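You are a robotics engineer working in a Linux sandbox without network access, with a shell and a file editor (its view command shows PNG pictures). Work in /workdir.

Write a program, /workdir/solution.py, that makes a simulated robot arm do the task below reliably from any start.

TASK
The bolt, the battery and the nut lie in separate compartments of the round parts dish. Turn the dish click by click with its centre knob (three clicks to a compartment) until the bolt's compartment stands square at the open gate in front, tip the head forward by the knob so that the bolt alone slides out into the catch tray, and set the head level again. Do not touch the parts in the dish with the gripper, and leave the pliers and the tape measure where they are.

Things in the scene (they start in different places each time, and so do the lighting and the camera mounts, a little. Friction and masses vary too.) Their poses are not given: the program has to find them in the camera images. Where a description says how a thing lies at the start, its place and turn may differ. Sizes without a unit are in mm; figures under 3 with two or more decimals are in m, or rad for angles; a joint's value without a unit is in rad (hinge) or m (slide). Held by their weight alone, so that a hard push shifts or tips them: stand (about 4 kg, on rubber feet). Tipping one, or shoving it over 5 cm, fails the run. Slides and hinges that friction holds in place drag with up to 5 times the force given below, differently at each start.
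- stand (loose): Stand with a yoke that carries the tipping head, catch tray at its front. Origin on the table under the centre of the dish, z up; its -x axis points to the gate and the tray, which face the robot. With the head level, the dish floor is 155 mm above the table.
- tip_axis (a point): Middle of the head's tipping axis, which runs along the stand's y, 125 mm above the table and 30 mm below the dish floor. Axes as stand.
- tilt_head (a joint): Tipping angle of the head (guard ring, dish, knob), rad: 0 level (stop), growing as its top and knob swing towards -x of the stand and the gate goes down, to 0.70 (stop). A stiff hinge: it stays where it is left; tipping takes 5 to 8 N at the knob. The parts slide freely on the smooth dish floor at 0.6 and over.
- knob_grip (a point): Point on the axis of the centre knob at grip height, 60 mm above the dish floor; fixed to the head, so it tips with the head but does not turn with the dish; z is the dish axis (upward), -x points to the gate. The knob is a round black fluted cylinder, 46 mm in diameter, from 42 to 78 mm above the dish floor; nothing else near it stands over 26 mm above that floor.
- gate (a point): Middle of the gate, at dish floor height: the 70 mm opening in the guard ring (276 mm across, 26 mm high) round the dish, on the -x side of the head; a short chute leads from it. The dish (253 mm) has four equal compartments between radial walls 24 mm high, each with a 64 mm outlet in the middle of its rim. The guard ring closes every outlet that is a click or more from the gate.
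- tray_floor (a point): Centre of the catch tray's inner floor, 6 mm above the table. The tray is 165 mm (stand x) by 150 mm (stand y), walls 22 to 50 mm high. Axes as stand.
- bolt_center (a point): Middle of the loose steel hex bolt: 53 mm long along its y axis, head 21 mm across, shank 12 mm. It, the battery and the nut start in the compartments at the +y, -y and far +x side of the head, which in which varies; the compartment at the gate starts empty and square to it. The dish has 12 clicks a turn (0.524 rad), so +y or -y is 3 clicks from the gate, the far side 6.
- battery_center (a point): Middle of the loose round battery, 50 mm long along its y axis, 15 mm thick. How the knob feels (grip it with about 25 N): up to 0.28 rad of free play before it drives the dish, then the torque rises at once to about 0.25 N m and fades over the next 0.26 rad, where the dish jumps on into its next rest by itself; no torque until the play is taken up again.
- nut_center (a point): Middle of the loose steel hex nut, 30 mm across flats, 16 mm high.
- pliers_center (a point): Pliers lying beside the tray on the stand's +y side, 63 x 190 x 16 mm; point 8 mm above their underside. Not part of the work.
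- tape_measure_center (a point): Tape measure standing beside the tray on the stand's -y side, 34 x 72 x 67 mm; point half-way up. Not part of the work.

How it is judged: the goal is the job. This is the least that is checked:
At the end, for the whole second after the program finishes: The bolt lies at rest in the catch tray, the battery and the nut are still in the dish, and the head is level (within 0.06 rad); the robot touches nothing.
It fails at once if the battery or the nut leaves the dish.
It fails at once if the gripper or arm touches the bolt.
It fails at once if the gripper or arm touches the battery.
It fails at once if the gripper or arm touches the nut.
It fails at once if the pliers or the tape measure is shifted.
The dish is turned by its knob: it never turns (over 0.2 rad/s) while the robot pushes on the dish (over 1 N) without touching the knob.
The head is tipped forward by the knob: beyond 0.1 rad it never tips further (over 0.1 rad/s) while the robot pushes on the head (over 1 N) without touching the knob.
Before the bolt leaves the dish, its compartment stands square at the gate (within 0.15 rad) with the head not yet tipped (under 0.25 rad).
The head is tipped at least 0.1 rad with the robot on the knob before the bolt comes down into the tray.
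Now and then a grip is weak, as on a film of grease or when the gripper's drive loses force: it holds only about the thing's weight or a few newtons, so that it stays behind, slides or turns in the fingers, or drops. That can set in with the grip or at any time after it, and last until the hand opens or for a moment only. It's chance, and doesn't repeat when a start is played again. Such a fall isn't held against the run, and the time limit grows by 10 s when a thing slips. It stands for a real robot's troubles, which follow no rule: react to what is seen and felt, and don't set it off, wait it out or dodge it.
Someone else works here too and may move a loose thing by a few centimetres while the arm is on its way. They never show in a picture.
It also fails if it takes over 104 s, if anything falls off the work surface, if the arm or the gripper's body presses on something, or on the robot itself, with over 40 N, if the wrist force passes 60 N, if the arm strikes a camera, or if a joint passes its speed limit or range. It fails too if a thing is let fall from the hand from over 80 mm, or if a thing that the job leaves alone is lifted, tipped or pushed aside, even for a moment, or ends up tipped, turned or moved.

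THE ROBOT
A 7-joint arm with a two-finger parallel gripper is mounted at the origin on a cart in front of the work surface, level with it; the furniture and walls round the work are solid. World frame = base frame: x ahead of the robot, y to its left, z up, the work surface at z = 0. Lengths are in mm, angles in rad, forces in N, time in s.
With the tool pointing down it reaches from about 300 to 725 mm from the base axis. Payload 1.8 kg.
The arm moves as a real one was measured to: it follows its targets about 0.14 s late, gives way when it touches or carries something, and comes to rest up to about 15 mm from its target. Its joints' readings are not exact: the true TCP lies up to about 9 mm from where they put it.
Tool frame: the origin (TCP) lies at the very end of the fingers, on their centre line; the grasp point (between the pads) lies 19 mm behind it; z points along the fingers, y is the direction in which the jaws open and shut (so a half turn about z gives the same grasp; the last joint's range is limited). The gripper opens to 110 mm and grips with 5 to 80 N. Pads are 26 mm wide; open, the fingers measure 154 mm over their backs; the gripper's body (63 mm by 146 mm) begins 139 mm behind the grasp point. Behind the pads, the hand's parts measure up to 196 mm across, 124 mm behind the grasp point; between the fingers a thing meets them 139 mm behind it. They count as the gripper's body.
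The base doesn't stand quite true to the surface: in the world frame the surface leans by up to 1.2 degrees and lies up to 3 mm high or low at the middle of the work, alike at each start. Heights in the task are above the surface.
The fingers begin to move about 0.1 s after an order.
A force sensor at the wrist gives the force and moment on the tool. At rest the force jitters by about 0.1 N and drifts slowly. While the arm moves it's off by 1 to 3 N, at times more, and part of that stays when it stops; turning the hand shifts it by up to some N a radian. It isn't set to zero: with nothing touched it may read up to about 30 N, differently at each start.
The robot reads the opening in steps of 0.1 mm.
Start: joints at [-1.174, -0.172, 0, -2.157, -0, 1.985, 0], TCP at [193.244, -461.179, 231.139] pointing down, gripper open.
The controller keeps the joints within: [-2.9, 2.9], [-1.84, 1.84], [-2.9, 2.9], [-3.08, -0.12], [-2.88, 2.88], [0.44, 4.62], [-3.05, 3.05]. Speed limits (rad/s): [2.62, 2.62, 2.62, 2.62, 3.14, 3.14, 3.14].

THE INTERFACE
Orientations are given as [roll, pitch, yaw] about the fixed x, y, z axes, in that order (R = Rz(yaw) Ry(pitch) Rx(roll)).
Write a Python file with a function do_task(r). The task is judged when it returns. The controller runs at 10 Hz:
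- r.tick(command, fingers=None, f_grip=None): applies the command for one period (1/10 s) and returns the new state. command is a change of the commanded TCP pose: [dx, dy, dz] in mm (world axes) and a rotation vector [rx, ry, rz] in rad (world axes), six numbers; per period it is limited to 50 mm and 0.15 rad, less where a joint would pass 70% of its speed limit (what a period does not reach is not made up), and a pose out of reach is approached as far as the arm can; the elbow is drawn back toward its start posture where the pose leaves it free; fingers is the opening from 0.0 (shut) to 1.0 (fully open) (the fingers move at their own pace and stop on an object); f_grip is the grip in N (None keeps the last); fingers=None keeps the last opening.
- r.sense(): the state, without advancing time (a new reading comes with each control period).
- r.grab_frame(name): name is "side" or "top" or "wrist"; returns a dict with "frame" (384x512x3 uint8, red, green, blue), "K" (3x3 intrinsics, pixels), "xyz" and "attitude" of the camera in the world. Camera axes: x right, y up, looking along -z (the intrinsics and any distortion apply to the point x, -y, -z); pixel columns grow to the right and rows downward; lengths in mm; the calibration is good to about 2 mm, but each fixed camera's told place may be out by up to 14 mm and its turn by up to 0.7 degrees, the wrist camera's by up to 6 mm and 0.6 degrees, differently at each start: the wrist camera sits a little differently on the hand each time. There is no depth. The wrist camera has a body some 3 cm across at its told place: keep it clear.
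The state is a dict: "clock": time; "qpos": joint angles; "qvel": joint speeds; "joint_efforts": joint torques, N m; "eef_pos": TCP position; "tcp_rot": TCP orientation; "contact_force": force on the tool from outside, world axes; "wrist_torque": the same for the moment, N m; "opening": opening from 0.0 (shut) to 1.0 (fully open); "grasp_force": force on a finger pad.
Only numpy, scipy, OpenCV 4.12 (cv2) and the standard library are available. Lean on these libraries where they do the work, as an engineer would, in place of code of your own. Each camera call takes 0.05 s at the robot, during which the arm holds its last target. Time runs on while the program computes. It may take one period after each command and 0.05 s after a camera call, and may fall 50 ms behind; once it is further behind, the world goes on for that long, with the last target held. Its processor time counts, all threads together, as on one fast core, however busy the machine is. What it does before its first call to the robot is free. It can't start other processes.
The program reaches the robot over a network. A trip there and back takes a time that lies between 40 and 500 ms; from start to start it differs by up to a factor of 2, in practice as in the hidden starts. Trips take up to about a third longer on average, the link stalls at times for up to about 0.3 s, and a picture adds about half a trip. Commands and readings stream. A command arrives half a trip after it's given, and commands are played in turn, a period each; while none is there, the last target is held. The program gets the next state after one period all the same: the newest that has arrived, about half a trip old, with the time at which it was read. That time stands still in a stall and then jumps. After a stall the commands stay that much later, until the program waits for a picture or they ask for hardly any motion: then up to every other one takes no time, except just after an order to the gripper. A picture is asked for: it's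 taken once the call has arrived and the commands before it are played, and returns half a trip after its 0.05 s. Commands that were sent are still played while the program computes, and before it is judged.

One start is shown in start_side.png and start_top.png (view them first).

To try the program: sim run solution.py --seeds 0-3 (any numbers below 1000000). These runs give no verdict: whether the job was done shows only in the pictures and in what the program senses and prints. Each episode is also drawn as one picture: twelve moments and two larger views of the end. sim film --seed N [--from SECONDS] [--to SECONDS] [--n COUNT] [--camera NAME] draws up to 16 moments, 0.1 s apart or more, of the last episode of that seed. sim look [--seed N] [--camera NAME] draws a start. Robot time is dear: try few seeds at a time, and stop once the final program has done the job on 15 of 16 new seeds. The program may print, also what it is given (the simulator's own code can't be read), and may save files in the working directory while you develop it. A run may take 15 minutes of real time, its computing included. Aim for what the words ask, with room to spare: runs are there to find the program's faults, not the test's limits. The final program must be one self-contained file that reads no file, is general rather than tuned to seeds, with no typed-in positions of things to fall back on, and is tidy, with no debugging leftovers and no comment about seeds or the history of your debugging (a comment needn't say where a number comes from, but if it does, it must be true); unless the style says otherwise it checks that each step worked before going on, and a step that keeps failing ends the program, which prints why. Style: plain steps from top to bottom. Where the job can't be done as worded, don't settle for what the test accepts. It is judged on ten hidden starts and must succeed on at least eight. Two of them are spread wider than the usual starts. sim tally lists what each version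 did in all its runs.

View /workdir/start_side.png

View /workdir/start_top.png

```bash
cd /workdir; ls -la; sim --help; sim run --help; sim look --help; sim film --help; nproc; python3 -c "import cv2, scipy; print(cv2.__version__, scipy.__version__)"; python3 -c "import matplotlib"
```

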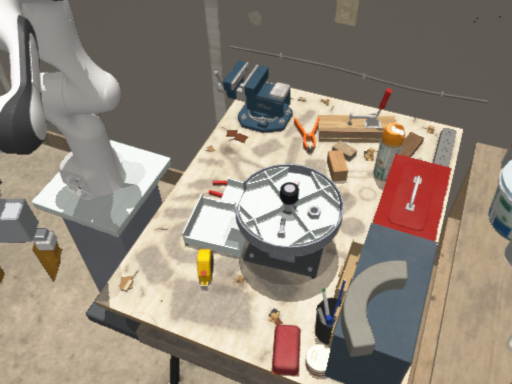

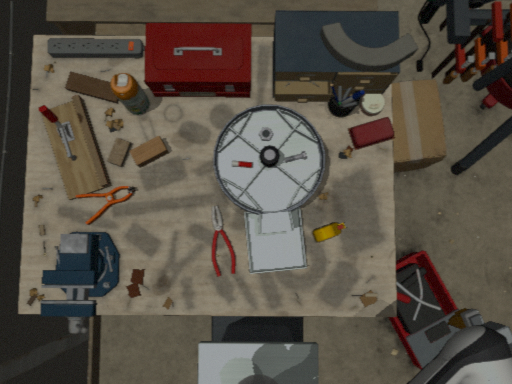

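```text
total 564
drwxr-xr-x  3 agent agent   4096 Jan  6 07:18 .
drwxr-xr-x 23 root  root    4096 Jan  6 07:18 ..
drwxr-xr-x  2 agent agent   4096 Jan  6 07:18 pics
-rw-r--r--  1 agent agent 251016 Jan  1  1970 start_side.png
-rw-r--r--  1 agent agent 308553 Jan  1  1970 start_top.png
usage: sim [-h] {run,look,film,tally} ...

positional arguments:
  {run,look,film,tally}

options:
  -h, --help            show this help message and exit
usage: sim run [-h] [--seeds SEEDS] [--film] program

positional arguments:
  program

options:
  -h, --help     show this help message and exit
  --seeds SEEDS
  --film
usage: sim look [-h] [--seed SEED] [--camera CAMERA]

options:
  -h, --help       show this help message and exit
  --seed SEED
  --camera CAMERA
usage: sim film [-h] [--seed SEED] [--from START] [--to STOP] [--n N]
                [--camera CAMERA]

options:
  -h, --help       show this help message and exit
  --seed SEED
  --from START
  --to STOP
  --n N
  --camera CAMERA
4
4.12.0 1.16.1
Traceback (most recent call last):
  File "<string>", line 1, in <module>
    import matplotlib
ModuleNotFoundError: No module named 'matplotlib'
```

```bash
cd /workdir; for s in 0 1 2; do sim look --seed $s; done; sim look --seed 0 --camera wrist; ls pics; sim tally
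```

```text
picture: /workdir/pics/look_1.png
picture: /workdir/pics/look_2.png
picture: /workdir/pics/look_3.png
picture: /workdir/pics/look_4.png
look_1.png
look_2.png
look_3.png
look_4.png
no runs yet
```

View /workdir/pics/look_1.png

View /workdir/pics/look_2.png

View /workdir/pics/look_3.png

View /workdir/pics/look_4.png

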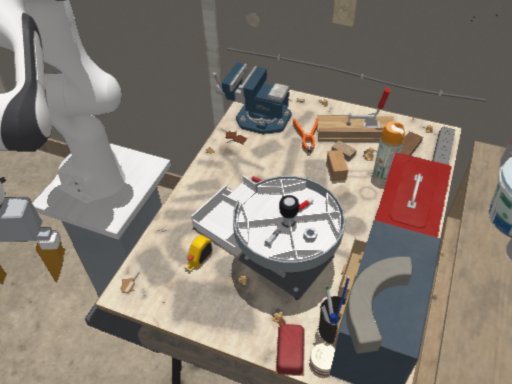

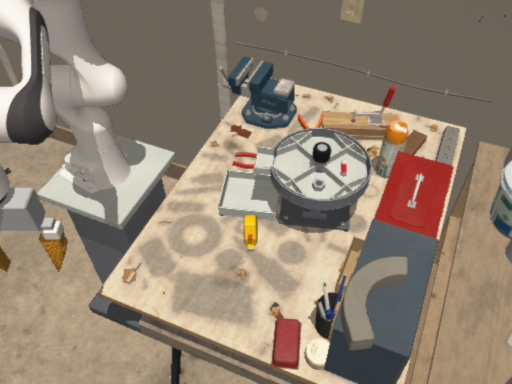

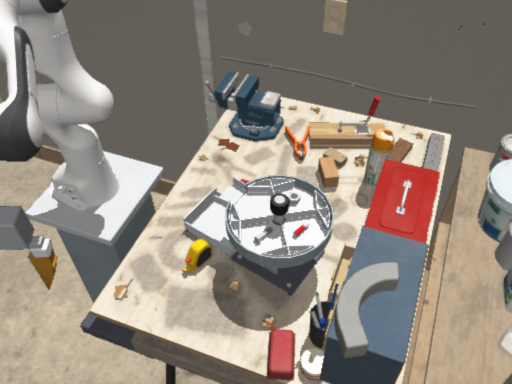

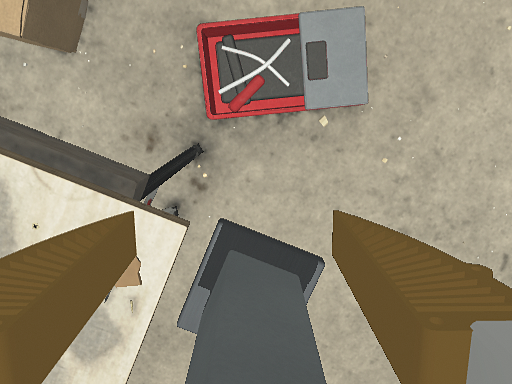

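```bash
cd /workdir; mkdir -p data; cat > probe0.py <<'E'
import numpy as np, pickle, time, os
def do_task(r):
    s=r.sense(); print(s)
    out={}
    for n in ("top","side","wrist"):
        f=r.grab_frame(n); out[n]=f
        print(n,{k:v for k,v in f.items() if k!="frame"}, r.sense()["clock"])
    out['s']=s
    k=len([x for x in os.listdir('/workdir/data') if x.startswith('p0_')])
    pickle.dump(out,open('/workdir/data/p0_%d_%d.pkl'%(k,os.getpid()),'wb'))
E
sim run probe0.py --seeds 0-3; ls data
```

```text
seed 0: ran (2.43 s)
  peaks (forces smoothed over 0.04 s; joint_speed as a share of its limit): {'wrist_N': 0.04, 'joint_speed': 0.0}
  printed:
    {'clock': 0.0, 'qpos': array([-1.17400429e+00, -1.72410750e-01,  1.87846604e-05, -2.15718426e+00,
           -2.84256092e-07,  1.98514002e+00,  8.47365774e-06]), 'qvel': array([-0.00379151, -0.00114255, -0.00298062,  0.00030322,  0.00172232,
            0.00583636,  0.00070924]), 'joint_efforts': array([ 2.19241367e-01, -2.65728617e+01,  1.08813985e-01,  2.51664939e+01,
            7.42914774e-01,  2.67102580e+00, -2.25920713e-02]), 'eef_pos': array([ 193.2161613 , -461.09491506,  231.26644944]), 'tcp_rot': array([ 3.14158917e+00, -3.66516805e-04, -1.17399415e+00]), 'contact_force': array([ 2.40748389,  4.57538373, -7.66046312]), 'wrist_torque': array([ 0.14316682, -0.01131392,  0.03687481]), 'grasp_force': 0.0, 'opening': 1.0004343891402716}
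    top {'K': array([[532.79568608,   0.        , 252.99233678],
           [  0.        , 532.79568608, 192.45958279],
           [  0.        ,   0.        ,   1.        ]]), 'xyz': array([ 410.61400208,   11.85273265, 1454.97048486]), 'attitude': array([ 0.10596204,  0.00719429, -1.57387064])} 0.25
    side {'K': array([[502.83505757,   0.        , 259.21802554],
           [  0.        , 502.83505757, 196.34382618],
           [  0.        ,   0.        ,   1.        ]]), 'xyz': array([ 869.92640282, -818.76564915, 1104.26811642]), 'attitude': array([0.74670703, 0.0279673 , 0.37586222])} 0.625
    wrist {'K': array([[409.79691051,   0.        , 253.50400124],
           [  0.        , 409.79691051, 187.63374744],
           [  0.        ,   0.        ,   1.        ]]), 'xyz': array([ 207.21880061, -530.18250216,  452.88485362]), 'attitude': array([-2.07654155e-01,  5.89539808e-04, -2.74418740e+00])} 1.0083
seed 1: ran (2.3 s)
  peaks (forces smoothed over 0.04 s; joint_speed as a share of its limit): {'wrist_N': 0.04, 'joint_speed': 0.0}
  printed:
    {'clock': 0.0, 'qpos': array([-1.17399892e+00, -1.72405826e-01,  1.12921327e-05, -2.15718960e+00,
            1.23342920e-06,  1.98515423e+00, -2.14562129e-06]), 'qvel': array([-0.00325276,  0.00022568,  0.00404843,  0.00349045,  0.00218479,
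            0.00303982,  0.00176475]), 'joint_efforts': array([ 2.19822286e-01, -2.65685391e+01,  1.10892011e-01,  2.51716394e+01,
            7.46765281e-01,  2.67268597e+00, -2.26597514e-02]), 'eef_pos': array([ 193.21658851, -461.09708195,  231.26271139]), 'tcp_rot': array([ 3.14159184e+00, -3.70456027e-04, -1.17398615e+00]), 'contact_force': array([ 0.66703927, -4.39877974, -1.9763505 ]), 'wrist_torque': array([ 0.01180691, -0.00591827,  0.00520565]), 'grasp_force': 0.0, 'opening': 1.0004343891402716}
    top {'K': array([[532.79568608,   0.        , 252.99233678],
           [  0.        , 532.79568608, 192.45958279],
           [  0.        ,   0.        ,   1.        ]]), 'xyz': array([ 400.35712368,    4.27379259, 1444.20098102]), 'attitude': array([ 0.08193901,  0.00874209, -1.58980312])} 0.225
    side {'K': array([[502.83505757,   0.        , 259.21802554],
           [  0.        , 502.83505757, 196.34382618],
           [  0.        ,   0.        ,   1.        ]]), 'xyz': array([ 888.0413243 , -814.81011354, 1128.23563043]), 'attitude': array([0.71808437, 0.01981444, 0.4021158 ])} 0.55
    wrist {'K': array([[409.79691051,   0.        , 253.50400124],
           [  0.        , 409.79691051, 187.63374744],
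           [  0.        ,   0.        ,   1.        ]]), 'xyz': array([ 207.21734975, -530.18322407,  452.87820753]), 'attitude': array([-2.07654168e-01,  5.89639293e-04, -2.74418761e+00])} 0.9083
seed 2: ran (2.26 s)
  peaks (forces smoothed over 0.04 s; joint_speed as a share of its limit): {'wrist_N': 0.04, 'joint_speed': 0.0}
  printed:
    {'clock': 0.0, 'qpos': array([-1.17399169e+00, -1.72405643e-01,  1.47475530e-05, -2.15718476e+00,
           -4.61179918e-06,  1.98515854e+00,  1.43487580e-06]), 'qvel': array([ 0.00218936,  0.00169564,  0.00227849, -0.00238269,  0.00172998,
            0.00115996,  0.0006259 ]), 'joint_efforts': array([  0.21916339, -26.57250677,   0.10443156,  25.16644674,
             0.74409899,   2.67131917,  -0.02726763]), 'eef_pos': array([ 193.22128235, -461.09896736,  231.26529128]), 'tcp_rot': array([ 3.14158590e+00, -3.79429175e-04, -1.17397674e+00]), 'contact_force': array([-0.18046446, -1.64584344, -6.58383124]), 'wrist_torque': array([ 0.04397645, -0.09435947,  0.02142666]), 'grasp_force': 0.0, 'opening': 1.0004343891402716}
    top {'K': array([[532.79568608,   0.        , 252.99233678],
           [  0.        , 532.79568608, 192.45958279],
           [  0.        ,   0.        ,   1.        ]]), 'xyz': array([ 394.12820335,   -7.3977682 , 1481.9933653 ]), 'attitude': array([ 0.10601298,  0.01653147, -1.6014895 ])} 0.2667
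    side {'K': array([[502.83505757,   0.        , 259.21802554],
           [  0.        , 502.83505757, 196.34382618],
           [  0.        ,   0.        ,   1.        ]]), 'xyz': array([ 895.28802067, -814.90426066, 1124.64325619]), 'attitude': array([0.7517578 , 0.01234234, 0.37197011])} 0.5583
    wrist {'K': array([[409.79691051,   0.        , 253.50400124],
           [  0.        , 409.79691051, 187.63374744],
           [  0.        ,   0.        ,   1.        ]]), 'xyz': array([ 207.22652302, -530.19019503,  452.86744472]), 'attitude': array([-2.07654168e-01,  5.89639293e-04, -2.74418761e+00])} 0.8583
seed 3: ran (2.49 s)
  peaks (forces smoothed over 0.04 s; joint_speed as a share of its limit): {'wrist_N': 0.04, 'joint_speed': 0.0}
  printed:
    {'clock': 0.0, 'qpos': array([-1.17399690e+00, -1.72406609e-01,  9.38146100e-06, -2.15718537e+00,
            8.46433980e-06,  1.98515140e+00,  3.12900031e-06]), 'qvel': array([ 2.66240604e-04,  2.42276992e-03, -6.56462972e-04, -1.52488919e-03,
           -5.49552037e-05, -1.99839844e-03,  1.45444822e-04]), 'joint_efforts': array([ 2.23551940e-01, -2.65706609e+01,  1.06688337e-01,  2.51624991e+01,
            7.43986614e-01,  2.67382810e+00, -2.17576087e-02]), 'eef_pos': array([ 193.21892224, -461.09708364,  231.2648565 ]), 'tcp_rot': array([-3.14158651e+00, -3.72644187e-04, -1.17399419e+00]), 'contact_force': array([2.17083522, 0.01998729, 0.2588173 ]), 'wrist_torque': array([-0.00348116, -0.03065723,  0.01379135]), 'grasp_force': 0.0, 'opening': 1.0004343891402716}
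    top {'K': array([[532.79568608,   0.        , 252.99233678],
           [  0.        , 532.79568608, 192.45958279],
           [  0.        ,   0.        ,   1.        ]]), 'xyz': array([ 408.35940432,   -7.26755232, 1475.03990964]), 'attitude': array([ 0.08930283,  0.00776824, -1.58298818])} 0.2833
    side {'K': array([[502.83505757,   0.        , 259.21802554],
           [  0.        , 502.83505757, 196.34382618],
           [  0.        ,   0.        ,   1.        ]]), 'xyz': array([ 869.6032893, -813.7740649, 1123.0765497]), 'attitude': array([ 0.72743683, -0.00797448,  0.37922067])} 0.6583
    wrist {'K': array([[409.79691051,   0.        , 253.50400124],
           [  0.        , 409.79691051, 187.63374744],
           [  0.        ,   0.        ,   1.        ]]), 'xyz': array([ 207.22143599, -530.18469512,  452.88139552]), 'attitude': array([-2.07654097e-01,  5.89534221e-04, -2.74418749e+00])} 1.0833
4 run
p0_0_934.pkl
p0_1_937.pkl
p0_2_940.pkl
p0_3_939.pkl
```

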